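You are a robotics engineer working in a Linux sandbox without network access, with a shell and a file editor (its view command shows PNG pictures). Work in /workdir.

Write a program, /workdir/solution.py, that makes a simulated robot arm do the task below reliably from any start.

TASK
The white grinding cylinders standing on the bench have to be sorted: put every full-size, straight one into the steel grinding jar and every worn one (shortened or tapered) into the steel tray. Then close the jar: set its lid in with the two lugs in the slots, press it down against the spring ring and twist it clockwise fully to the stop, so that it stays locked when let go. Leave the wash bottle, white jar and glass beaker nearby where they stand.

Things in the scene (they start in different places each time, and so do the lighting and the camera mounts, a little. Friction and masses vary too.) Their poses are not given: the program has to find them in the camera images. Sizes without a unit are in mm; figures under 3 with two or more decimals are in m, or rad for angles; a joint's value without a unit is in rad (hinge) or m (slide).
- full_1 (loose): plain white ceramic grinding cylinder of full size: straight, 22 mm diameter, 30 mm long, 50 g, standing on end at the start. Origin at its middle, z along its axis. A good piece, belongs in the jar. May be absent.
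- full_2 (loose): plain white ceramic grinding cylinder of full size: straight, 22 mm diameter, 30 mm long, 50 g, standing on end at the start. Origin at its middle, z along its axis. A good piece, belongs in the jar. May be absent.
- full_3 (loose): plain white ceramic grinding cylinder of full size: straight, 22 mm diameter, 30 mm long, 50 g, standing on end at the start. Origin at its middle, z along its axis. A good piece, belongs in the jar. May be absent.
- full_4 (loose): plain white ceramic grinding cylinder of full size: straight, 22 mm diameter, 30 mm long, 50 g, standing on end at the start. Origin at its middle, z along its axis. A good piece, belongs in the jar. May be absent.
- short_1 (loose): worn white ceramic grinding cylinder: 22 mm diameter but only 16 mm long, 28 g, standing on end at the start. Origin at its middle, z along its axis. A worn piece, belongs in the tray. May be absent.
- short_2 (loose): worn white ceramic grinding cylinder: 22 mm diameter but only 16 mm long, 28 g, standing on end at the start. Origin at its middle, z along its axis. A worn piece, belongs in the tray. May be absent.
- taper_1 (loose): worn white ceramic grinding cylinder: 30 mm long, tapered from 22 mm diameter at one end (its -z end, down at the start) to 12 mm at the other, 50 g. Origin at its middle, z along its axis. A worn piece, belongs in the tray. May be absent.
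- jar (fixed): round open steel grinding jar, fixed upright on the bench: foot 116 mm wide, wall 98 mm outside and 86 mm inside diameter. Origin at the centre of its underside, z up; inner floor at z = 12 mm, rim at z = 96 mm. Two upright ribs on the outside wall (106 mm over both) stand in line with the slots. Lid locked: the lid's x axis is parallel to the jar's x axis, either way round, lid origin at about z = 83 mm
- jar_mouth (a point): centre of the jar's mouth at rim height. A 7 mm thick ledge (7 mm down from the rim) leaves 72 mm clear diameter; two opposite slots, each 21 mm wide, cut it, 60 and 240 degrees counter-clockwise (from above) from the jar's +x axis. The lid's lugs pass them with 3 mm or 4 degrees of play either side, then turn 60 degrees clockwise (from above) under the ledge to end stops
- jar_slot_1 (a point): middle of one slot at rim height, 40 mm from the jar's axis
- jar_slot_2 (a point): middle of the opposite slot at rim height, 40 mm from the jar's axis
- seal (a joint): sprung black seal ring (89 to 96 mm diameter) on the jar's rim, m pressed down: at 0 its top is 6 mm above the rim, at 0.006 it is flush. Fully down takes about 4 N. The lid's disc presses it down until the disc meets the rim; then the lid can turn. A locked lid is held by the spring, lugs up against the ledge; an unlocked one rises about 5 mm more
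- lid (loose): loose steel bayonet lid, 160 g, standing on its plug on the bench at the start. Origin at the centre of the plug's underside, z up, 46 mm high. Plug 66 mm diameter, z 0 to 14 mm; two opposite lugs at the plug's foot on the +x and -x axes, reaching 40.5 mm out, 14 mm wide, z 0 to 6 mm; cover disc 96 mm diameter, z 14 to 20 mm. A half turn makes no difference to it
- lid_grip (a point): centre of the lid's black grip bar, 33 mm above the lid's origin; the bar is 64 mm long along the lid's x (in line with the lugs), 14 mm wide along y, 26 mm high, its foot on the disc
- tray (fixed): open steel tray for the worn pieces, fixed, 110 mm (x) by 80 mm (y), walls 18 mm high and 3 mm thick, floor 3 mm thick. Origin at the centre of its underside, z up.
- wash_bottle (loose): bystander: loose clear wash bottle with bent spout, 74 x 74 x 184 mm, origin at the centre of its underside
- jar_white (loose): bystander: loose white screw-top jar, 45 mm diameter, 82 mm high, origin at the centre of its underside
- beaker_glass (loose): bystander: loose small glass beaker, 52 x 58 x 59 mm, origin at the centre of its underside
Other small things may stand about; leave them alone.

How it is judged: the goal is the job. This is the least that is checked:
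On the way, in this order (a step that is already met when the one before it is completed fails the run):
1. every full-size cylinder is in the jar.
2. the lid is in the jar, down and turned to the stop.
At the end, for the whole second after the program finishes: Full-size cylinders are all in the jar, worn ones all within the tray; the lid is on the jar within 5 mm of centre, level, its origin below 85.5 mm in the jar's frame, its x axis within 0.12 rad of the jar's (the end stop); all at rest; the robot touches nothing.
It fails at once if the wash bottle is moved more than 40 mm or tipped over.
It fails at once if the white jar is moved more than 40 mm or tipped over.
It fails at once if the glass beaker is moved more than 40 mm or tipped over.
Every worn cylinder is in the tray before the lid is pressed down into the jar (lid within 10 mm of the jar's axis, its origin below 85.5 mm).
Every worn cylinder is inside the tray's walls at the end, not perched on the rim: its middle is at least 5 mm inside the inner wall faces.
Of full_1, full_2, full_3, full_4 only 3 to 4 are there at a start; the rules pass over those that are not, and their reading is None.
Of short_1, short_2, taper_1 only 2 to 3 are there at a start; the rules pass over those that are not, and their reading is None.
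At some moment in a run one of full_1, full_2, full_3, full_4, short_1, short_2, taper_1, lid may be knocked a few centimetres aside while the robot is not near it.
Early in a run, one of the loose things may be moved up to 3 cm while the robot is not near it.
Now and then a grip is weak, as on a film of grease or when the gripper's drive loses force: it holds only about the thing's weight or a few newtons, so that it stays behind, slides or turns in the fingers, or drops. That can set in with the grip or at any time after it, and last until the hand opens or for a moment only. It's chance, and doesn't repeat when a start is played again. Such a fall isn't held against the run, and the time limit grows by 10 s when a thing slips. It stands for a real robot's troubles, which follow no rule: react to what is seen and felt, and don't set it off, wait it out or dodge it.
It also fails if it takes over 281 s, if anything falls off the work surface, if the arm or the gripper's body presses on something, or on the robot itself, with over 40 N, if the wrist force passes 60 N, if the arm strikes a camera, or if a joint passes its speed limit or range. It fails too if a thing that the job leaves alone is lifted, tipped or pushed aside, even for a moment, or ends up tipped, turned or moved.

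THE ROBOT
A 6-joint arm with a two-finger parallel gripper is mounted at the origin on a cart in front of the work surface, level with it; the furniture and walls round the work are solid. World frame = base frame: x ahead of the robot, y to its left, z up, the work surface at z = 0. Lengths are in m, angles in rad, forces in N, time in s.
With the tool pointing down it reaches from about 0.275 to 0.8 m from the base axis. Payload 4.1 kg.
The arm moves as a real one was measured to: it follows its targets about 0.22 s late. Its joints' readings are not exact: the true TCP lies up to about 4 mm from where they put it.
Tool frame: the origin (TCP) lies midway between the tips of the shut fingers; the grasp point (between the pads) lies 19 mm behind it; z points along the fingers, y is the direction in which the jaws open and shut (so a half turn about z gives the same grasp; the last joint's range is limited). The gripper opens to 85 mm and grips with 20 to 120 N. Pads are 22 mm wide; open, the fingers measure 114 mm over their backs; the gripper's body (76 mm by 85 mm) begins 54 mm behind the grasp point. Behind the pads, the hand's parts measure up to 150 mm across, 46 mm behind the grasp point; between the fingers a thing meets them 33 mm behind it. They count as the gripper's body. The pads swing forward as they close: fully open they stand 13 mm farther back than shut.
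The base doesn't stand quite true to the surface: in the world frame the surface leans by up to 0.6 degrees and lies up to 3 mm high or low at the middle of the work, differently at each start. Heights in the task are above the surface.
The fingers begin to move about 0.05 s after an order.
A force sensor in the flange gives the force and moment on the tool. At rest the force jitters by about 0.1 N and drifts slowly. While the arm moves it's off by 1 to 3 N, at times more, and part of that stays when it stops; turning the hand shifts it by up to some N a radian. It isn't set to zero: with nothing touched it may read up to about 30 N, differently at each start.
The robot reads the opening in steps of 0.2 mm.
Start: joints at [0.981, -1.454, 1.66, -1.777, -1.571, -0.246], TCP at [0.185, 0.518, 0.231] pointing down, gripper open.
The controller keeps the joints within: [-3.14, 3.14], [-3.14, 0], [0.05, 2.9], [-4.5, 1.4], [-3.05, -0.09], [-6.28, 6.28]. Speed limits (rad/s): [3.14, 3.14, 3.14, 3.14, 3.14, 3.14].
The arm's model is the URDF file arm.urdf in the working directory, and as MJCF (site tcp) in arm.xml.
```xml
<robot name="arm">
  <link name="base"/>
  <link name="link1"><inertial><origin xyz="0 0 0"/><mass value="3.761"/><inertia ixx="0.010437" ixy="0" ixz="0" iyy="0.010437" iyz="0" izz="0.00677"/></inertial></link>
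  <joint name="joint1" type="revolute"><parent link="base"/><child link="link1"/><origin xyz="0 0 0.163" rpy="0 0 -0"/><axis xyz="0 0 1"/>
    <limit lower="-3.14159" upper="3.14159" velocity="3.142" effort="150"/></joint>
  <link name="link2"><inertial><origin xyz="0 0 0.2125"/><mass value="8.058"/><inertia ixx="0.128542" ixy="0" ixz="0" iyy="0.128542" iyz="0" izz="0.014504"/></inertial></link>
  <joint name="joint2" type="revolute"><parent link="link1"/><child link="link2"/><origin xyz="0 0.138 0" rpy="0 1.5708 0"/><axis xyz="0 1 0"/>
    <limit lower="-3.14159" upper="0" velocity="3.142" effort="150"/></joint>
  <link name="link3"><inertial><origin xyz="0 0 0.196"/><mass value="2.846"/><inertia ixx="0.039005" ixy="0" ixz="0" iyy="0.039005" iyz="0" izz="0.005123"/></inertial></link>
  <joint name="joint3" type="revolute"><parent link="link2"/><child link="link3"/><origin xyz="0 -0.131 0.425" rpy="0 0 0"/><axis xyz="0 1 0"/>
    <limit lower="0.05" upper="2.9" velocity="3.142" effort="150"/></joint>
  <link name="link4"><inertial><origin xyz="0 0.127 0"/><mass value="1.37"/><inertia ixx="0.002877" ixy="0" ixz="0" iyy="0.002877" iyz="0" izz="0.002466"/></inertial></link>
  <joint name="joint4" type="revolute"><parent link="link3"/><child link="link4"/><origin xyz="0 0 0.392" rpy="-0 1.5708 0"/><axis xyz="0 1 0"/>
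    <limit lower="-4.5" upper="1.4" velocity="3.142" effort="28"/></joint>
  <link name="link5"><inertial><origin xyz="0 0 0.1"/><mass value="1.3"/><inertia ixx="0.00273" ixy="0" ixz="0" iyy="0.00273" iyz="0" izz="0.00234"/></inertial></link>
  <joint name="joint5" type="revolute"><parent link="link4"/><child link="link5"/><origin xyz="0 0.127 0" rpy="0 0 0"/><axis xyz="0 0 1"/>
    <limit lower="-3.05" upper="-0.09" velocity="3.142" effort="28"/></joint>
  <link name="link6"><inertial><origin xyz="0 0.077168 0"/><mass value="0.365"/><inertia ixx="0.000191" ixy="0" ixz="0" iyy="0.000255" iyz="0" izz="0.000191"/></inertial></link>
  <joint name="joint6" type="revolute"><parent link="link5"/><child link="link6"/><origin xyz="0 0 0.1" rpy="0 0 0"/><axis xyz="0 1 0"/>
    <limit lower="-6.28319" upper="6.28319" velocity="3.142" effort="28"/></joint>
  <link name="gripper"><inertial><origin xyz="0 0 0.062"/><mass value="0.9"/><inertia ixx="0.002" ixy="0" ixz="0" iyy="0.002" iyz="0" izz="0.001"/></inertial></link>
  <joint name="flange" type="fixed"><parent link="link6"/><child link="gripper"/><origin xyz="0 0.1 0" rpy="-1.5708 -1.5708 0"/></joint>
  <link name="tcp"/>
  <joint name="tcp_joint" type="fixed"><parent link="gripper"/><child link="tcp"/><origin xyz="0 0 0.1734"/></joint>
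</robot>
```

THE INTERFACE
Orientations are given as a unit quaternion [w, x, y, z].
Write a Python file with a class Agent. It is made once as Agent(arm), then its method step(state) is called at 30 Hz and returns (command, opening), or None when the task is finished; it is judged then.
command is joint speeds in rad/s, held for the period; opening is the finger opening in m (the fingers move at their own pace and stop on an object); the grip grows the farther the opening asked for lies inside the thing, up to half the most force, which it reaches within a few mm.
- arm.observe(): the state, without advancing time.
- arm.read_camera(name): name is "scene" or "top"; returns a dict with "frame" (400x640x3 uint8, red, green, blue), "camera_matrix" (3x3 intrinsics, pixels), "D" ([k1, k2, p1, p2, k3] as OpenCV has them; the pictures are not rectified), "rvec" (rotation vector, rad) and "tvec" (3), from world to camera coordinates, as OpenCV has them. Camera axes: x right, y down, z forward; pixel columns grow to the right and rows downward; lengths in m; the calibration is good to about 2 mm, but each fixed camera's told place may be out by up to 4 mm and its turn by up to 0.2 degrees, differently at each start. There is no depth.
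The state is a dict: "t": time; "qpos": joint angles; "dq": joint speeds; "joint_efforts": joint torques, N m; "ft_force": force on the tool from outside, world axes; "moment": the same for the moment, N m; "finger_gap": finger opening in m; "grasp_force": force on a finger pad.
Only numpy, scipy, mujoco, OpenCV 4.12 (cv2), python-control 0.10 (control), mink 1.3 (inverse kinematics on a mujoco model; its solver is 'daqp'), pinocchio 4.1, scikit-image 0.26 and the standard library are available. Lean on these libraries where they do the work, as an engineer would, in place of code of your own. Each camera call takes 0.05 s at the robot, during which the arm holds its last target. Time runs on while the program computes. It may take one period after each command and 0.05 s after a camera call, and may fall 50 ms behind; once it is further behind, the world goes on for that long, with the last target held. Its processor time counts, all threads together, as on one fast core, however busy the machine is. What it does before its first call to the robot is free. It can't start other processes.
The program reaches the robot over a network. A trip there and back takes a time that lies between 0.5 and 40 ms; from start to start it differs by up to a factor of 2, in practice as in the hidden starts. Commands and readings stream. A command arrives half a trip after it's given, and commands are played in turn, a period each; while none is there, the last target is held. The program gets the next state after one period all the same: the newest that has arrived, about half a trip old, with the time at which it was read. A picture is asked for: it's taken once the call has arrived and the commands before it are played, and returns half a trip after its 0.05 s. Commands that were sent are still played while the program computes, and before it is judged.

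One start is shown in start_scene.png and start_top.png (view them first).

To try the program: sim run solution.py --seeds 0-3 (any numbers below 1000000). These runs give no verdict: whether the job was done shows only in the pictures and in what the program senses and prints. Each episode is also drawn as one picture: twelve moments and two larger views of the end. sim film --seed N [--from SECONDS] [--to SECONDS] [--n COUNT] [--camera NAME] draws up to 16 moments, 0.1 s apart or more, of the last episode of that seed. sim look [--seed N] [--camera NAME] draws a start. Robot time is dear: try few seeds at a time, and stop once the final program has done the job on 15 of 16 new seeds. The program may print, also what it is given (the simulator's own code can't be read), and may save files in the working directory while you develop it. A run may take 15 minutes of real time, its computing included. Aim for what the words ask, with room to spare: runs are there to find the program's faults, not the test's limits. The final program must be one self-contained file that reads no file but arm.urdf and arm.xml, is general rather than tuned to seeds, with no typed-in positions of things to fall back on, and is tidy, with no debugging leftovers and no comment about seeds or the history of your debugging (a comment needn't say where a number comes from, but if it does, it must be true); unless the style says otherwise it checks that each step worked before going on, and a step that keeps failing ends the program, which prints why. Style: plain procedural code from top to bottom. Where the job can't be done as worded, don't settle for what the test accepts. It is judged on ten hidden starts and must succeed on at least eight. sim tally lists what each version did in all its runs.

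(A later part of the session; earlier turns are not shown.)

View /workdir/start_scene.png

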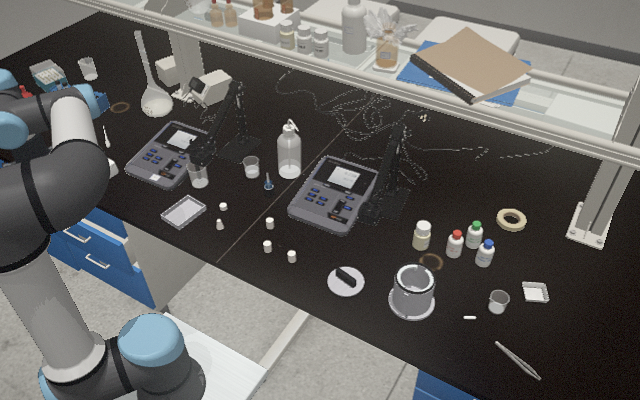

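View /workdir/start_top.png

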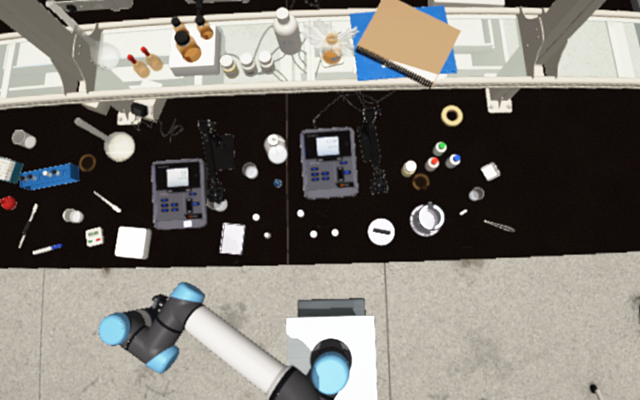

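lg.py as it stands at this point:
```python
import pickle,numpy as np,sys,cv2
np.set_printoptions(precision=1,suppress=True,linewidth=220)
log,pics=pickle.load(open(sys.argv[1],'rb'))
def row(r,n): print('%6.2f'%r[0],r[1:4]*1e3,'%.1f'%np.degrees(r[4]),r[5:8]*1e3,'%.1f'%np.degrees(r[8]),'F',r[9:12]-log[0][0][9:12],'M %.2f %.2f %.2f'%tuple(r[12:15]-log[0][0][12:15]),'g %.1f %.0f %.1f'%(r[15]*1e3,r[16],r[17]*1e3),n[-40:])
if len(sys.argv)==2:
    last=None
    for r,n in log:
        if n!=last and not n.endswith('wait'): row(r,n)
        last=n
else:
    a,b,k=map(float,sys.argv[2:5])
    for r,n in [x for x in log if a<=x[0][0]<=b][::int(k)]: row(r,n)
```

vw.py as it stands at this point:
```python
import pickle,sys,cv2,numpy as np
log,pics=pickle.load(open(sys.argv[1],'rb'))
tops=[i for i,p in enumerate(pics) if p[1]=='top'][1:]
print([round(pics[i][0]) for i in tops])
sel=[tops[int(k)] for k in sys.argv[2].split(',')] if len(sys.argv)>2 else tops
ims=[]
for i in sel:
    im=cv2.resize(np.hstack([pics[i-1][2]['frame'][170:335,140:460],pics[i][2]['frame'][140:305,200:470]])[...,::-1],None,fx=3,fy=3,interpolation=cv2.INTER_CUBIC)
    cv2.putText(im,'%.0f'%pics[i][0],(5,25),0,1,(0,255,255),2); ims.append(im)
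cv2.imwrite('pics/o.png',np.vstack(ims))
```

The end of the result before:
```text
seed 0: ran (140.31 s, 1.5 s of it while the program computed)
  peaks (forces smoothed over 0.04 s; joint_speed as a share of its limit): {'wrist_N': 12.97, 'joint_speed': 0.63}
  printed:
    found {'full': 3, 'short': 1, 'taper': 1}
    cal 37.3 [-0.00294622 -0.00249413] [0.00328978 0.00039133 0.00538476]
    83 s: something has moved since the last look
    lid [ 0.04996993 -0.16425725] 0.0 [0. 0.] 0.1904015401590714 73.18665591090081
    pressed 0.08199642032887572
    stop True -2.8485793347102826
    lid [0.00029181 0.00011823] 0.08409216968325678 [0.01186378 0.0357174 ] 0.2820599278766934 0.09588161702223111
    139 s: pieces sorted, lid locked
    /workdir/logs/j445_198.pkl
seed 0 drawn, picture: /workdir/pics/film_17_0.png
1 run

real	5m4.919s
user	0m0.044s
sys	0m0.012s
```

```bash
cd /workdir; python3 lg.py logs/j445_198.pkl | awk '$1>103'; python3 lg.py logs/j445_198.pkl 124 136 5; python3 vw.py logs/j445_198.pkl 1,2,3
```

View /workdir/pics/o.png

```text
107.23 [ 491.9 -365.2  134.5] -8.1 [ 491.8 -365.1  134.5] -8.1 F [ 4.2 -4.7 -0.2] M -0.25 0.07 0.03 g 85.0 0 85.0 close_jar/pick_lid/lower_onto_bar/move
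108.56 [ 491.9 -365.2   24.5] -8.1 [ 491.9 -365.2   25.4] -8.1 F [ 3.8 -4.5  0.3] M -0.23 0.08 0.05 g 85.0 0 85.0 close_jar/pick_lid/lower_onto_bar/settle
108.66 [ 491.9 -365.2   24.5] -8.1 [ 491.9 -365.2   24.9] -8.1 F [ 3.8 -4.9  0.1] M -0.23 0.08 0.05 g 85.0 0 85.0 lose_jar/pick_lid/grip_bar/grip/set_jaws
109.42 [ 491.9 -365.2   24.5] -8.1 [ 492.2 -365.5   25.1] -8.1 F [ 4.1 -5.2  5.8] M -0.12 0.04 0.05 g 62.5 66 62.5 close_jar/pick_lid/let_go/set_jaws
110.26 [ 491.9 -365.2   24.5] -8.1 [ 491.9 -365.2   24.5] -8.1 F [ 3.7 -4.7  0.1] M -0.23 0.09 0.06 g 83.4 0 83.5 close_jar/pick_lid/move
112.09 [ 491.9 -365.2   24.5] 81.9 [ 491.9 -365.2   24.5] 81.6 F [-1.   0.7  0.1] M 0.04 0.02 -0.01 g 83.4 0 83.4 lose_jar/pick_lid/grip_bar/grip/set_jaws
113.56 [ 491.9 -365.2   24.5] 81.9 [ 492.  -365.3   24.7] 81.9 F [-0.9  0.6  1.7] M 0.05 0.04 -0.01 g 12.8 60 4.0 close_jar/insert_lid/lift_lid/rise/move
114.66 [ 491.9 -365.2  151.5] 81.9 [ 492.1 -365.5  140.7] 81.9 F [-0.1  0.4 -0.7] M 0.01 0.03 -0.01 g 12.8 60 4.0 close_jar/insert_lid/lift_lid/move
116.42 [ 441.9 -200.9  152.4] 68.7 [ 442.  -201.4  152.3] 68.7 F [-0.1 -0.3 -1.6] M -0.03 0.00 -0.01 g 12.8 60 4.0 close_jar/insert_lid/settle
116.46 [ 441.9 -200.9  152.2] 68.7 [ 442.  -201.3  152.3] 68.7 F [-0.3 -0.4 -1.5] M -0.03 0.03 -0.01 g 12.8 60 4.0 close_jar/insert_lid/press_lid
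127.99 [ 442.  -201.   107.4] 68.7 [ 442.  -201.   107.4] 68.7 F [-1.9  2.   8.2] M 0.47 0.61 -0.00 g 12.8 61 4.0 close_jar/insert_lid/press_lid/back_off
128.32 [ 442.  -201.   107.4] 68.0 [ 442.1 -201.1  107.5] 68.7 F [0.3 0.2 2.8] M -0.01 -0.02 0.00 g 12.8 60 4.0 close_jar/twist_lid
133.69 [ 442.  -201.   107.1] 6.0 [ 442.3 -201.   107.4] 5.9 F [ 3.6 -2.   5.1] M 0.17 0.10 0.67 g 12.8 61 12.8 close_jar/twist_lid/let_go/set_jaws
134.53 [ 442.  -201.   107.2] 6.0 [ 442.  -201.   107.1] 6.0 F [ 4.2 -3.2  0.1] M -0.19 0.04 0.03 g 32.8 0 32.8 close_jar/park/rise/move
134.93 [ 442.  -201.   137.4] 6.0 [ 442.1 -201.   122.5] 6.0 F [ 4.6 -3.1 -0.3] M -0.20 0.02 0.02 g 32.8 0 32.8 close_jar/park/move
138.76 [185.4 517.8 231.3] 70.3 [185.5 517.3 231.2] 70.3 F [0.2 0.4 0.1] M 0.01 -0.00 0.00 g 32.8 0 32.8 
124.03 [ 441.9 -200.9  122. ] 68.7 [ 441.8 -200.9  122.9] 68.7 F [ 0.2  0.5 -1.5] M -0.02 -0.00 -0.01 g 12.8 60 4.0 close_jar/insert_lid/press_lid
124.19 [ 441.9 -200.9  121.3] 68.7 [ 441.9 -200.9  122.2] 68.7 F [-0.1  0.6 -1.1] M 0.00 0.01 -0.02 g 12.8 60 4.0 close_jar/insert_lid/press_lid
124.36 [ 441.9 -200.9  120.6] 68.7 [ 441.9 -200.9  121.6] 68.7 F [ 0.   0.7 -1.6] M -0.00 0.01 0.01 g 12.8 60 4.0 close_jar/insert_lid/press_lid
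124.53 [ 441.9 -200.9  120. ] 68.7 [ 441.9 -200.9  120.9] 68.7 F [-0.2  0.5 -1.1] M 0.01 0.03 -0.02 g 12.8 60 4.0 close_jar/insert_lid/press_lid
124.69 [ 441.9 -200.9  119.3] 68.7 [ 441.8 -200.9  120.2] 68.7 F [-0.1  0.4 -0.9] M 0.00 -0.00 0.01 g 12.8 60 4.0 close_jar/insert_lid/press_lid
124.86 [ 441.9 -200.9  118.6] 68.7 [ 441.9 -200.9  119.6] 68.7 F [-0.1  0.4 -1.2] M -0.02 0.02 -0.01 g 12.8 60 4.0 close_jar/insert_lid/press_lid
125.03 [ 441.9 -200.9  118. ] 68.7 [ 441.8 -200.9  118.9] 68.7 F [ 0.4  0.1 -1.4] M -0.01 -0.01 -0.01 g 12.8 60 4.0 close_jar/insert_lid/press_lid
125.19 [ 441.9 -200.9  117.3] 68.7 [ 441.9 -200.9  118.2] 68.7 F [ 0.2  0.1 -1.2] M -0.02 -0.00 0.01 g 12.8 60 4.0 close_jar/insert_lid/press_lid
125.36 [ 441.9 -200.9  116.6] 68.7 [ 441.9 -200.9  117.6] 68.7 F [ 0.   0.6 -1.2] M -0.02 0.01 -0.00 g 12.8 60 4.0 close_jar/insert_lid/press_lid
125.53 [ 441.9 -200.9  116. ] 68.7 [ 441.8 -200.9  116.9] 68.7 F [ 0.2  0.6 -1.2] M -0.00 -0.01 -0.01 g 12.8 60 4.0 close_jar/insert_lid/press_lid
125.69 [ 441.9 -200.9  115.3] 68.7 [ 441.8 -200.9  116.2] 68.7 F [ 0.5  0.3 -1. ] M -0.00 -0.03 -0.00 g 12.8 60 4.0 close_jar/insert_lid/press_lid
125.86 [ 441.9 -200.9  114.6] 68.7 [ 441.8 -200.9  115.6] 68.7 F [ 0.   0.5 -1.2] M -0.02 -0.00 -0.00 g 12.8 60 4.0 close_jar/insert_lid/press_lid
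126.03 [ 441.9 -200.9  114. ] 68.7 [ 441.8 -200.9  114.9] 68.7 F [-0.1 -0.1 -1.2] M -0.02 0.02 0.00 g 12.8 60 4.0 close_jar/insert_lid/press_lid
126.19 [ 441.9 -200.9  113.3] 68.7 [ 441.9 -200.9  114.2] 68.7 F [ 0.  -0.2 -1.2] M -0.01 0.01 -0.01 g 12.8 60 4.0 close_jar/insert_lid/press_lid
126.36 [ 441.9 -200.9  112.6] 68.7 [ 441.9 -200.9  113.6] 68.7 F [-0.   0.1 -0.9] M -0.04 0.02 -0.01 g 12.8 60 4.0 close_jar/insert_lid/press_lid
126.53 [ 441.9 -200.9  112. ] 68.7 [ 441.9 -200.9  113. ] 68.7 F [-0.7  0.5  1. ] M 0.11 0.21 -0.01 g 12.8 60 4.0 close_jar/insert_lid/press_lid
126.69 [ 441.9 -200.9  111.3] 68.7 [ 441.9 -200.9  112.3] 68.7 F [-0.7  0.5  1.1] M 0.16 0.22 -0.01 g 12.8 60 4.0 close_jar/insert_lid/press_lid
126.86 [ 441.9 -200.9  110.6] 68.7 [ 441.9 -200.9  111.7] 68.7 F [-0.9  0.9  1.4] M 0.17 0.26 0.00 g 12.8 60 4.0 close_jar/insert_lid/press_lid
127.03 [ 441.9 -200.9  110. ] 68.7 [ 441.9 -200.9  111. ] 68.7 F [-1.2  1.1  1.6] M 0.21 0.29 -0.00 g 12.8 60 4.0 close_jar/insert_lid/press_lid
127.19 [ 441.9 -200.9  109.3] 68.7 [ 441.9 -200.9  110.3] 68.7 F [-1.1  1.1  1.8] M 0.23 0.30 -0.01 g 12.8 60 4.0 close_jar/insert_lid/press_lid
127.36 [ 441.9 -200.9  108.6] 68.7 [ 441.9 -200.9  109.7] 68.7 F [-1.   0.9  2. ] M 0.26 0.33 -0.01 g 12.8 60 4.0 close_jar/insert_lid/press_lid
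127.53 [ 441.9 -200.9  108. ] 68.7 [ 441.9 -200.9  109.1] 68.7 F [-1.   1.   2.1] M 0.26 0.34 -0.00 g 12.8 60 4.0 close_jar/insert_lid/press_lid
127.69 [ 441.9 -200.9  107.3] 68.7 [ 441.9 -200.9  108.4] 68.7 F [-1.4  1.3  2.5] M 0.30 0.38 0.00 g 12.8 60 4.0 close_jar/insert_lid/press_lid
127.86 [ 441.9 -200.9  106.6] 68.7 [ 441.9 -200.9  107.7] 68.7 F [-1.1  1.5  2.6] M 0.33 0.39 -0.02 g 12.8 60 4.0 close_jar/insert_lid/press_lid
128.03 [ 442.  -201.   107.4] 68.7 [ 442.  -201.   107.4] 68.7 F [-2.   2.4 10.1] M 0.54 0.70 -0.01 g 12.8 61 4.0 e_jar/insert_lid/press_lid/back_off/wait
128.19 [ 442.  -201.   107.4] 68.7 [ 442.1 -201.1  107.4] 68.7 F [-0.2  0.6  4. ] M 0.08 0.11 -0.00 g 12.8 60 4.0 e_jar/insert_lid/press_lid/back_off/wait
128.36 [ 442.  -201.   107.4] 67.3 [ 442.1 -201.1  107.5] 68.7 F [0.3 0.3 2.8] M -0.00 0.00 -0.03 g 12.8 60 4.0 close_jar/twist_lid
128.53 [ 442.  -201.   107.4] 64.0 [ 442.1 -201.1  107.5] 67.9 F [0.2 0.3 2.9] M -0.00 0.00 0.09 g 12.8 60 4.0 close_jar/twist_lid
128.69 [ 442.  -201.   107.4] 60.7 [ 442.1 -201.1  107.5] 65.4 F [0.5 0.5 2.8] M 0.00 -0.02 0.08 g 12.8 60 4.0 close_jar/twist_lid
128.86 [ 442.  -201.   107.3] 57.3 [ 442.2 -201.1  107.5] 62.2 F [0.6 0.1 2.3] M -0.01 -0.02 0.08 g 12.8 60 4.0 close_jar/twist_lid
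129.03 [ 442.  -201.   107.3] 54.0 [ 442.1 -201.1  107.6] 58.9 F [ 0.7 -0.2  2.9] M -0.03 -0.02 0.08 g 12.8 60 4.0 close_jar/twist_lid
129.19 [ 442.  -201.   107.3] 50.6 [ 442.1 -201.1  107.5] 55.6 F [ 1.3 -0.2  3.1] M -0.04 -0.03 0.08 g 12.8 60 4.0 close_jar/twist_lid
129.36 [ 442.  -201.   107.3] 47.3 [ 442.1 -201.1  107.5] 52.3 F [1.8 0.2 2.6] M -0.03 -0.05 0.08 g 12.8 60 4.0 close_jar/twist_lid
129.53 [ 442.  -201.   107.3] 43.9 [ 442.1 -201.1  107.5] 48.9 F [ 1.8 -0.5  2.6] M -0.07 -0.03 0.10 g 12.8 60 4.0 close_jar/twist_lid
129.69 [ 442.  -201.   107.3] 40.6 [ 442.2 -201.1  107.5] 45.6 F [ 1.7 -0.6  2.6] M -0.08 -0.04 0.09 g 12.8 60 4.0 close_jar/twist_lid
129.86 [ 442.  -201.   107.3] 37.3 [ 442.2 -201.1  107.5] 42.2 F [ 1.9 -0.5  2.5] M -0.07 -0.04 0.09 g 12.8 60 4.0 close_jar/twist_lid
130.03 [ 442.  -201.   107.3] 33.9 [ 442.1 -201.1  107.5] 38.9 F [ 2.2 -1.4  2.4] M -0.10 -0.03 0.07 g 12.8 60 4.0 close_jar/twist_lid
130.19 [ 442.  -201.   107.2] 30.6 [ 442.2 -201.1  107.5] 35.6 F [ 2.1 -1.   2.9] M -0.12 -0.04 0.09 g 12.8 60 4.0 close_jar/twist_lid
130.36 [ 442.  -201.   107.2] 27.2 [ 442.1 -201.1  107.4] 32.2 F [ 3.1 -1.5  2.6] M -0.12 -0.05 0.10 g 12.8 60 4.0 close_jar/twist_lid
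130.53 [ 442.  -201.   107.2] 23.9 [ 442.1 -201.1  107.5] 28.9 F [ 2.4 -1.4  2.5] M -0.13 -0.02 0.10 g 12.8 60 4.0 close_jar/twist_lid
130.69 [ 442.  -201.   107.2] 20.6 [ 442.1 -201.1  107.4] 25.5 F [ 3.2 -2.1  2.1] M -0.15 -0.04 0.08 g 12.8 60 4.0 close_jar/twist_lid
130.86 [ 442.  -201.   107.2] 17.9 [ 442.2 -201.1  107.4] 22.2 F [ 3.7 -1.9  3.1] M -0.15 -0.04 0.10 g 12.8 60 4.0 close_jar/twist_lid
131.03 [ 442.  -201.   107.2] 16.1 [ 442.2 -201.1  107.4] 19.3 F [ 3.3 -1.7  2.8] M -0.15 -0.03 0.11 g 12.8 60 4.0 close_jar/twist_lid
131.19 [ 442.  -201.   107.2] 14.7 [ 442.2 -201.1  107.4] 17.1 F [ 3.7 -2.3  3.1] M -0.17 -0.02 0.11 g 12.8 60 4.0 close_jar/twist_lid
131.36 [ 442.  -201.   107.2] 13.8 [ 442.2 -201.1  107.4] 15.5 F [ 3.3 -2.3  3.4] M -0.19 -0.02 0.09 g 12.8 60 4.0 close_jar/twist_lid
131.53 [ 442.  -201.   107.2] 13.0 [ 442.2 -201.1  107.4] 14.3 F [ 4.  -2.5  3. ] M -0.17 -0.04 0.12 g 12.8 60 4.0 close_jar/twist_lid
131.69 [ 442.  -201.   107.1] 12.3 [ 442.2 -201.1  107.4] 13.5 F [ 3.8 -2.4  3.1] M -0.18 -0.03 0.11 g 12.8 60 4.0 close_jar/twist_lid
131.86 [ 442.  -201.   107.1] 11.5 [ 442.2 -201.1  107.4] 12.7 F [ 3.6 -2.5  3.1] M -0.17 -0.03 0.11 g 12.8 60 4.0 close_jar/twist_lid
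132.03 [ 442.  -201.   107.1] 10.8 [ 442.2 -201.1  107.4] 11.9 F [ 3.8 -2.6  3.2] M -0.18 -0.04 0.12 g 12.8 60 4.0 close_jar/twist_lid
132.19 [ 442.  -201.   107.1] 10.0 [ 442.2 -201.1  107.4] 11.1 F [ 4.2 -2.6  3.3] M -0.18 -0.03 0.12 g 12.8 60 4.0 close_jar/twist_lid
132.36 [ 442.  -201.   107.1] 9.2 [ 442.2 -201.1  107.4] 10.4 F [ 3.8 -2.8  3.6] M -0.19 -0.02 0.12 g 12.8 60 4.0 close_jar/twist_lid
132.53 [ 442.  -201.   107.1] 8.5 [ 442.2 -201.1  107.4] 9.6 F [ 4.1 -2.9  3.3] M -0.18 -0.05 0.11 g 12.8 60 4.0 close_jar/twist_lid
132.69 [ 442.  -201.   107.1] 7.7 [ 442.2 -201.1  107.4] 8.8 F [ 4.  -3.4  3.7] M -0.20 -0.05 0.13 g 12.8 60 4.0 close_jar/twist_lid
132.86 [ 442.  -201.   107.1] 6.9 [ 442.2 -201.1  107.4] 8.1 F [ 3.7 -2.7  3.7] M -0.18 -0.02 0.12 g 12.8 60 4.0 close_jar/twist_lid
133.03 [ 442.  -201.   107.1] 6.2 [ 442.2 -201.1  107.4] 7.3 F [ 3.5 -3.1  3.7] M -0.20 -0.04 0.13 g 12.8 60 4.0 close_jar/twist_lid
133.19 [ 442.  -201.   107.1] 5.4 [ 442.2 -201.   107.4] 6.6 F [ 3.3 -1.2  5.5] M 0.28 0.06 0.25 g 12.8 61 4.0 close_jar/twist_lid
133.36 [ 442.  -201.   107.1] 6.0 [ 442.3 -201.   107.4] 5.8 F [ 3.8 -2.   4.9] M 0.16 0.10 0.79 g 12.8 61 4.0 close_jar/twist_lid
133.53 [ 442.  -201.   107.1] 6.0 [ 442.3 -201.   107.4] 5.6 F [ 3.6 -1.9  5.1] M 0.13 0.12 0.86 g 12.8 61 4.0 close_jar/twist_lid/wait
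133.69 [ 442.  -201.   107.1] 6.0 [ 442.3 -201.   107.4] 5.9 F [ 3.6 -2.   5.1] M 0.17 0.10 0.67 g 12.8 61 12.8 close_jar/twist_lid/let_go/set_jaws
133.86 [ 442.  -201.   107.1] 6.0 [ 442.1 -201.   107.2] 6.0 F [ 3.9 -3.4  0.3] M -0.19 0.04 0.02 g 15.7 0 19.1 close_jar/twist_lid/let_go/set_jaws
134.03 [ 442.  -201.   107.1] 6.0 [ 442.  -201.   107.1] 6.0 F [ 4.1 -3.3  0. ] M -0.19 0.03 0.03 g 22.1 0 25.3 close_jar/twist_lid/let_go/set_jaws
134.19 [ 442.  -201.   107.1] 6.0 [ 442.  -201.   107.1] 6.0 F [ 4.2 -3.3  0.2] M -0.18 0.04 0.03 g 28.3 0 31.6 close_jar/twist_lid/let_go/set_jaws
134.36 [ 442.  -201.   107.1] 6.0 [ 442.1 -201.   107.1] 6.0 F [ 4.2 -3.3  0.3] M -0.19 0.04 0.04 g 32.8 0 32.8 close_jar/twist_lid/let_go/set_jaws/wait
134.53 [ 442.  -201.   107.2] 6.0 [ 442.  -201.   107.1] 6.0 F [ 4.2 -3.2  0.1] M -0.19 0.04 0.03 g 32.8 0 32.8 close_jar/park/rise/move
134.69 [ 442.  -201.   122.2] 6.0 [ 442.  -200.9  107.5] 6.0 F [ 4.2 -3.1 -0.4] M -0.19 0.03 0.03 g 32.8 0 32.8 close_jar/park/rise/move
134.86 [ 442.  -201.   137.2] 6.0 [ 442.  -200.9  116.2] 6.0 F [ 4.3 -3.7 -0.7] M -0.20 0.05 0.02 g 32.8 0 32.8 close_jar/park/rise/move
135.03 [ 441.9 -200.6  137.4] 6.0 [ 442.2 -201.2  130.3] 6.0 F [ 4.1 -3.2  0.6] M -0.19 0.04 0.02 g 32.8 0 32.8 close_jar/park/move
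135.19 [ 440.7 -197.4  137.8] 6.3 [ 442.  -200.8  135.8] 6.0 F [ 3.7 -3.3 -0.2] M -0.23 0.03 0.03 g 32.8 0 32.8 close_jar/park/move
135.36 [ 437.6 -188.5  139. ] 7.1 [ 441.2 -198.6  137.3] 6.2 F [ 4.1 -3.4 -0. ] M -0.21 0.03 0.03 g 32.8 0 32.8 close_jar/park/move
135.53 [ 431.7 -172.2  141.1] 8.6 [ 438.8 -192.1  138.4] 6.8 F [ 3.7 -4.5 -0.1] M -0.25 0.03 0.02 g 32.8 0 32.8 close_jar/park/move
135.69 [ 422.9 -147.4  144.4] 10.8 [ 434.3 -179.1  140.3] 7.9 F [ 4.5 -3.3 -0.4] M -0.23 0.01 0.01 g 32.8 0 32.8 close_jar/park/move
135.86 [ 410.9 -113.9  148.8] 13.8 [ 427.  -158.1  143.1] 9.8 F [ 4.  -3.5 -0.2] M -0.26 0.02 -0.00 g 32.8 0 32.8 close_jar/park/move
[0, 86, 102, 139]
```

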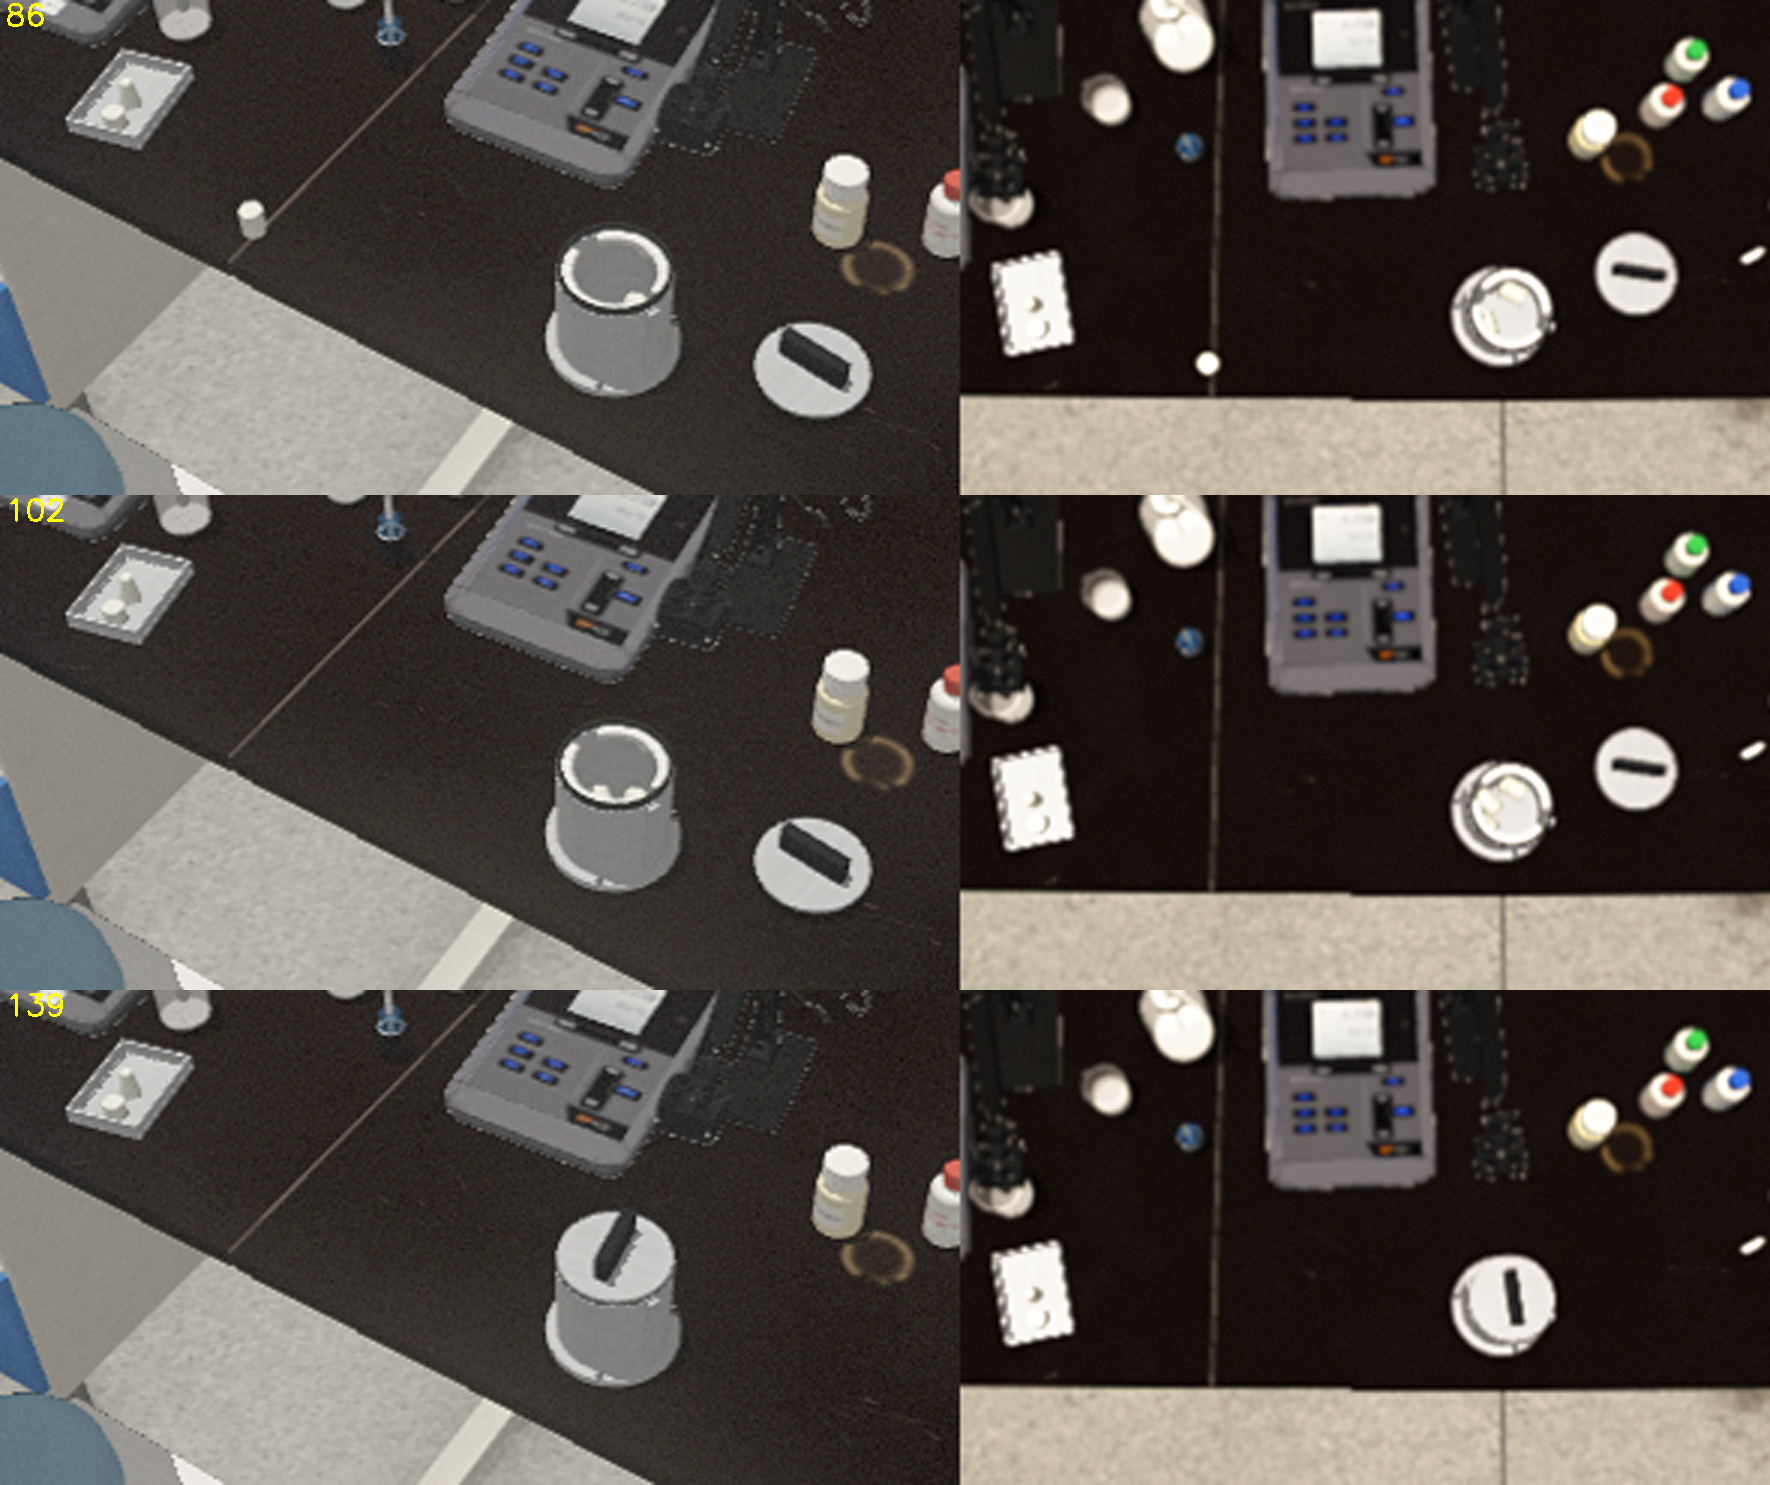

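```bash
cd /workdir; time sim run dev.py --seeds 1-4
```

```text
seed 1: ran (169.07 s, 1.56 s of it while the program computed)
  peaks (forces smoothed over 0.04 s; joint_speed as a share of its limit): {'wrist_N': 14.15, 'joint_speed': 0.63}
  printed:
    found {'full': 4, 'taper': 1, 'short': 2}
    cal 39.3583 [ 0.00185942 -0.00842514] [ 0.00521377 -0.00781928 -0.00055516]
    lid [-0.03469347  0.1926095 ] 0.0 [0. 0.] 0.1776653303917862 -12.797655320428653
    pressed 0.08243166287059112
    stop True -2.541809399150692
    lid [ 2.27490529e-04 -2.11672420e-05] 0.0839188394268192 [0.0174232  0.04814288] 0.3112343446076816 0.8609450688532521
    168 s: pieces sorted, lid locked
    /workdir/logs/j470_368.pkl
seed 2: ran (158.42 s, 0.65 s of it while the program computed)
  peaks (forces smoothed over 0.04 s; joint_speed as a share of its limit): {'wrist_N': 11.41, 'joint_speed': 0.63}
  printed:
    found {'full': 4, 'taper': 1, 'short': 2}
    cal 39.7167 [-0.00344024 -0.00321312] [-0.0011382   0.00237284  0.00682633]
    lid [ 0.05524812 -0.16891265] 0.0 [0. 0.] 0.1987782163677895 -12.356349313694736
    pressed 0.08198506840403291
    stop True -2.389309829362629
    lid [-0.00012754  0.00072   ] 0.08469838485573464 [0.01217846 0.04031134] 0.3398137507196612 0.4710555543947462
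    157 s: pieces sorted, lid locked
    /workdir/logs/j432_197.pkl
seed 3: stopped at 110.98 s: the force at the wrist passed 60 N (110.98 s, 1.07 s of it while the program computed)
  peaks (forces smoothed over 0.04 s; joint_speed as a share of its limit): {'wrist_N': 60.11, 'joint_speed': 0.38}
  printed:
    found {'full': 3, 'short': 2, 'taper': 1}
    cal 42.6667 [-1.18246620e-03 -8.16472608e-05] [-0.00801913  0.01092014  0.00279403]
    60 s: bad grip (21.7 mm, 2 N)
    110 s: the hand ran into something
seed 4: ran (151.98 s, 0.74 s of it while the program computed)
  peaks (forces smoothed over 0.04 s; joint_speed as a share of its limit): {'wrist_N': 12.43, 'joint_speed': 0.63}
  printed:
    found {'short': 2, 'full': 4}
    cal 36.2417 [ 0.00468195 -0.00362749] [ 0.00675217 -0.0051077  -0.00191785]
    61 s: something has moved since the last look
    lid [ 0.03001949 -0.1844449 ] 0.0 [0. 0.] 0.2261520209637538 32.844575740519886
    pressed 0.08200192469037826
    stop True -2.844381185271314
    lid [-0.000324   -0.00105782] 0.08525156824567194 [-0.04804613  0.03794662] 0.28532135042534806 -0.8791447265825731
    150 s: pieces sorted, lid locked
    /workdir/logs/j449_191.pkl
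seed 1 drawn, picture: /workdir/pics/film_21_1.png
seed 2 drawn, picture: /workdir/pics/film_21_2.png
seed 3 drawn, picture: /workdir/pics/film_21_3.png
seed 4 drawn, picture: /workdir/pics/film_21_4.png
4 run

real	5m49.229s
user	0m0.036s
sys	0m0.018s
```

```bash
cd /workdir; sim film --seed 3 --from 103 --to 111 --n 12
```

View /workdir/pics/film_21_3.png

```text
picture: /workdir/pics/part_0_3.png
```

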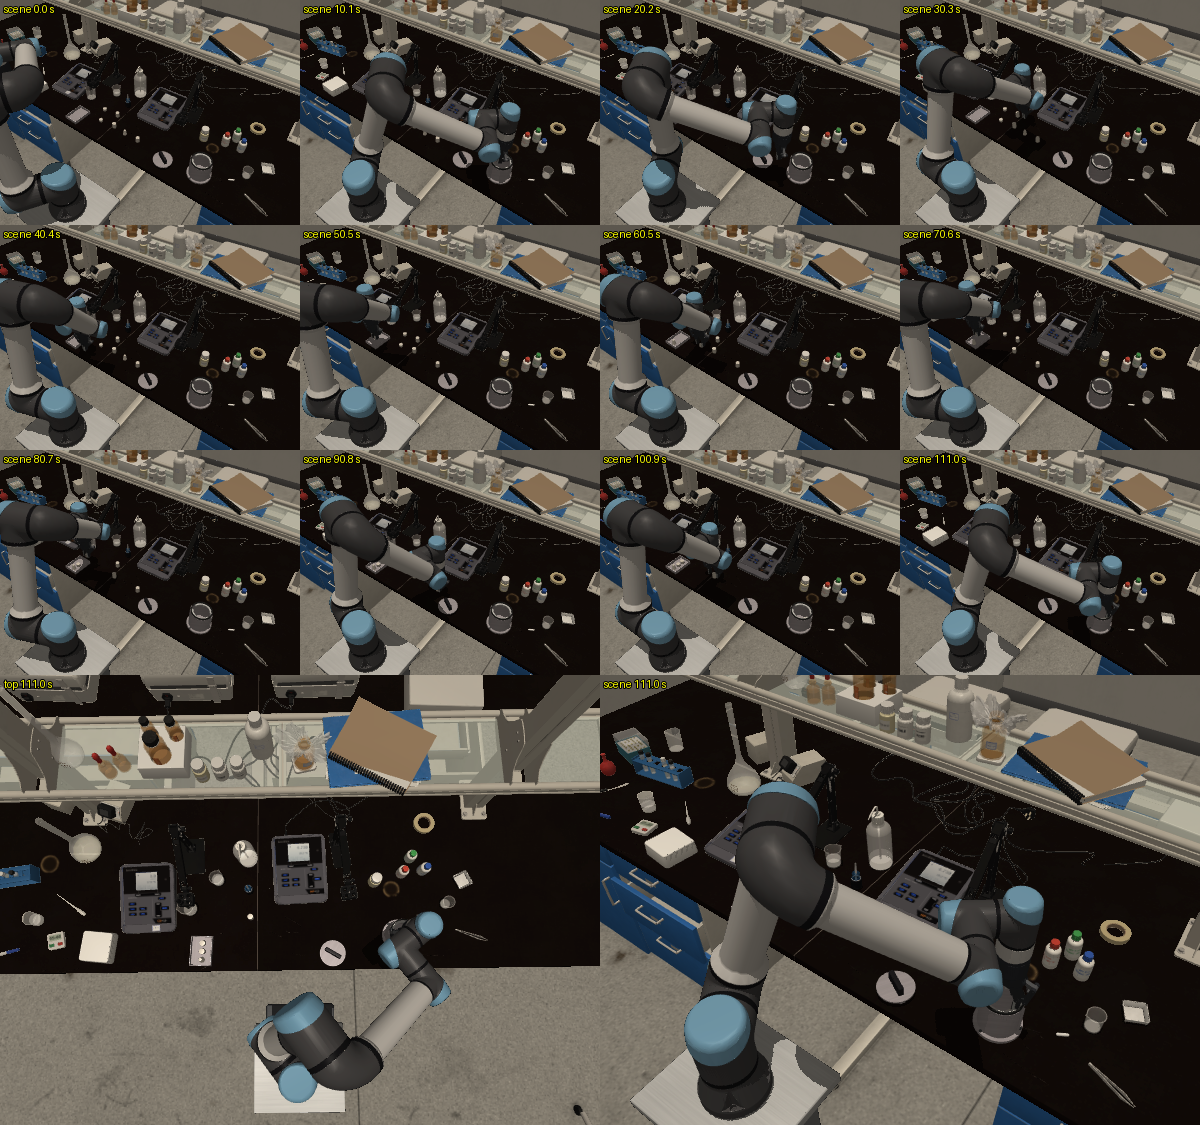

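View /workdir/pics/part_0_3.png

```bash
cd /workdir; sim film --seed 3 --from 109.4 --to 111 --n 4; for f in j470_368 j432_197; do python3 lg.py logs/$f.pkl | grep -A1 -B1 "put_in_jar/settle"; done
```

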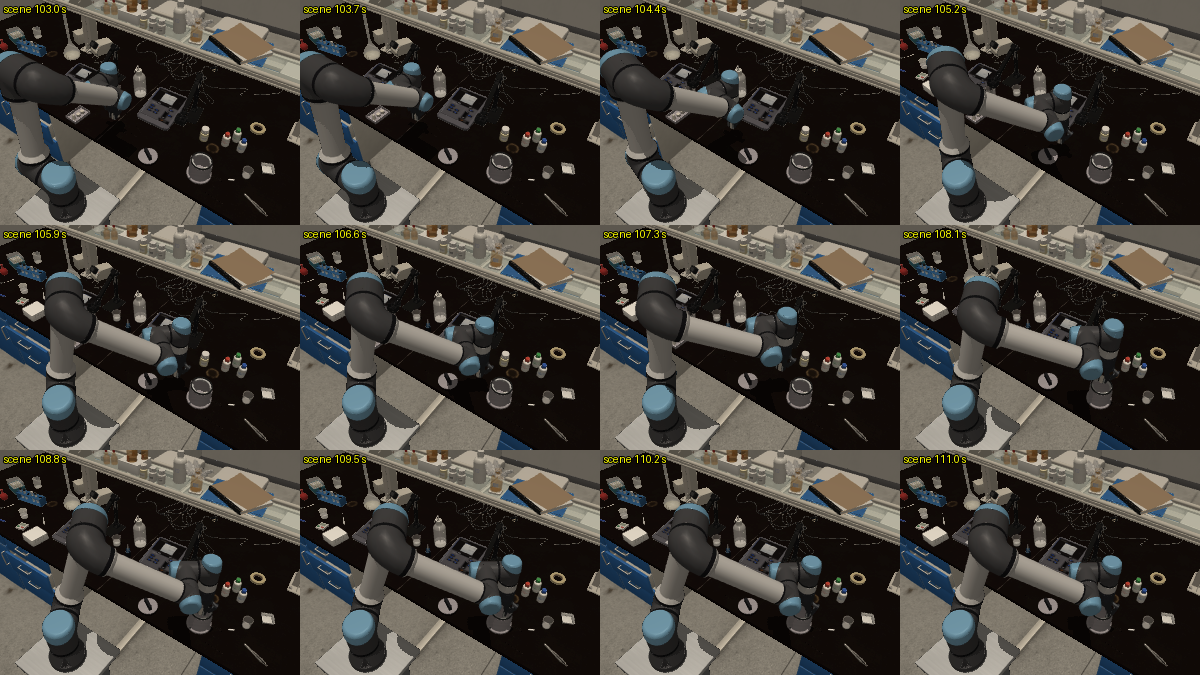

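```text
picture: /workdir/pics/part_1_3.png
 79.39 [461.4 -38.    4.7] 0.0 [461.6 -38.    4.8] 0.0 F [-3.9  0.4  3.8] M 0.12 0.12 -0.05 g 20.2 58 12.0 sort_pieces/put_in_jar/carry
 84.79 [ 479.1 -376.8   85.7] 0.0 [ 479.1 -376.8   86.5] -0.0 F [-3.8  0.1 -0.1] M 0.06 0.04 -0.05 g 20.2 59 12.0 sort_pieces/put_in_jar/settle
 84.89 [ 479.1 -376.8   85.7] 0.0 [ 479.1 -376.7   86. ] 0.0 F [-3.9  0.1 -0.1] M 0.06 0.02 -0.04 g 20.2 59 20.2 sort_pieces/put_in_jar/let_go/set_jaws
--
 90.65 [453.8  46.    4.7] 0.0 [454.   46.    4.8] 0.0 F [-4.3  0.2  4.1] M 0.10 0.15 -0.05 g 20.2 58 12.0 sort_pieces/put_in_jar/carry
 96.78 [ 465.1 -376.8   85.8] 0.0 [ 465.1 -376.7   86.6] 0.0 F [-3.8 -0.2  0.2] M 0.05 0.04 -0.04 g 20.2 59 12.0 sort_pieces/put_in_jar/settle
 96.88 [ 465.1 -376.8   85.8] 0.0 [ 465.1 -376.8   86.1] -0.0 F [-3.9 -0.1  0.2] M 0.06 0.01 -0.06 g 20.2 59 20.2 sort_pieces/put_in_jar/let_go/set_jaws
--
103.22 [535.7 179.4   4. ] 0.0 [535.9 179.4   4.1] 0.0 F [-3.8  0.2  3.4] M 0.06 0.11 -0.07 g 20.2 58 12.0 sort_pieces/put_in_jar/carry
110.52 [ 479.1 -376.8   85.7] 0.0 [ 479.1 -376.8   86.5] 0.0 F [-3.5  0.2  0. ] M 0.06 0.02 -0.05 g 20.2 59 12.0 sort_pieces/put_in_jar/settle
110.62 [ 479.1 -376.8   85.7] 0.0 [ 479.1 -376.8   86. ] 0.0 F [-3.5  0.3 -0.1] M 0.07 0.04 -0.06 g 20.2 59 20.2 sort_pieces/put_in_jar/let_go/set_jaws
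--
117.14 [459.5 223.2   4.5] 0.0 [459.6 223.2   4.7] 0.0 F [-4.   0.6  3.7] M 0.07 0.12 -0.05 g 20.2 58 12.0 sort_pieces/put_in_jar/carry
124.78 [ 465.1 -376.8   85.8] 0.0 [ 465.1 -376.8   86.6] -0.0 F [-3.8  0.2 -0.2] M 0.08 0.02 -0.07 g 20.2 59 12.0 sort_pieces/put_in_jar/settle
124.88 [ 465.1 -376.8   85.8] 0.0 [ 465.1 -376.8   86.1] 0.0 F [-3.6  0.2  0.3] M 0.06 0.02 -0.06 g 20.2 59 20.2 sort_pieces/put_in_jar/let_go/set_jaws
 78.32 [459.9 -33.1   2.8] 0.0 [460.1 -33.2   3. ] 0.0 F [-1.6 -0.6  4.2] M 0.19 -0.08 0.04 g 20.2 58 12.0 sort_pieces/put_in_jar/carry
 82.48 [ 435.6 -200.4   82.5] 0.0 [ 435.5 -200.4   83.4] -0.0 F [-1.3 -1.  -0.5] M 0.12 -0.24 0.03 g 20.2 59 12.0 sort_pieces/put_in_jar/settle
 82.58 [ 435.6 -200.4   82.5] 0.0 [ 435.5 -200.4   82.8] 0.0 F [-1.  -1.1 -0.4] M 0.12 -0.23 0.05 g 20.2 59 20.2 sort_pieces/put_in_jar/let_go/set_jaws
--
 87.62 [460.2  52.    3.4] 0.0 [460.4  52.    3.5] -0.0 F [-1.6 -0.4  4. ] M 0.14 -0.05 0.04 g 20.2 58 12.0 sort_pieces/put_in_jar/carry
 92.28 [ 421.6 -200.4   82.5] 0.0 [ 421.5 -200.4   83.4] -0.0 F [-1.  -0.8 -0.5] M 0.13 -0.23 0.04 g 20.2 59 12.0 sort_pieces/put_in_jar/settle
 92.38 [ 421.6 -200.4   82.5] 0.0 [ 421.5 -200.4   82.8] 0.0 F [-0.9 -0.8 -0.1] M 0.13 -0.23 0.04 g 20.2 59 20.2 sort_pieces/put_in_jar/let_go/set_jaws
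--
 97.67 [523.9  93.    3.8] 0.0 [524.1  93.    4. ] -0.0 F [-2.1 -0.7  3.1] M 0.14 -0.11 0.04 g 20.2 58 12.0 sort_pieces/put_in_jar/carry
102.81 [ 435.6 -200.4   82.5] 0.0 [ 435.5 -200.4   83.4] -0.0 F [-1.5 -0.9 -0.7] M 0.12 -0.23 0.03 g 20.2 59 12.0 sort_pieces/put_in_jar/settle
102.91 [ 435.6 -200.4   82.5] 0.0 [ 435.6 -200.4   82.9] 0.0 F [-1.4 -1.  -0.3] M 0.12 -0.25 0.04 g 20.2 59 20.2 sort_pieces/put_in_jar/let_go/set_jaws
--
108.91 [533.7 267.4   5. ] 0.0 [533.9 267.4   5.2] 0.0 F [-1.8 -0.8  3. ] M 0.10 -0.14 0.01 g 20.2 58 12.0 sort_pieces/put_in_jar/carry
115.51 [ 421.6 -200.4   82.5] 0.0 [ 421.5 -200.4   83.4] -0.0 F [-1.3 -0.9 -0.6] M 0.13 -0.23 0.02 g 20.2 59 12.0 sort_pieces/put_in_jar/settle
115.61 [ 421.6 -200.4   82.5] 0.0 [ 421.6 -200.4   82.8] 0.0 F [-1.5 -1.2 -0.4] M 0.12 -0.23 0.05 g 20.2 59 20.2 sort_pieces/put_in_jar/let_go/set_jaws
```

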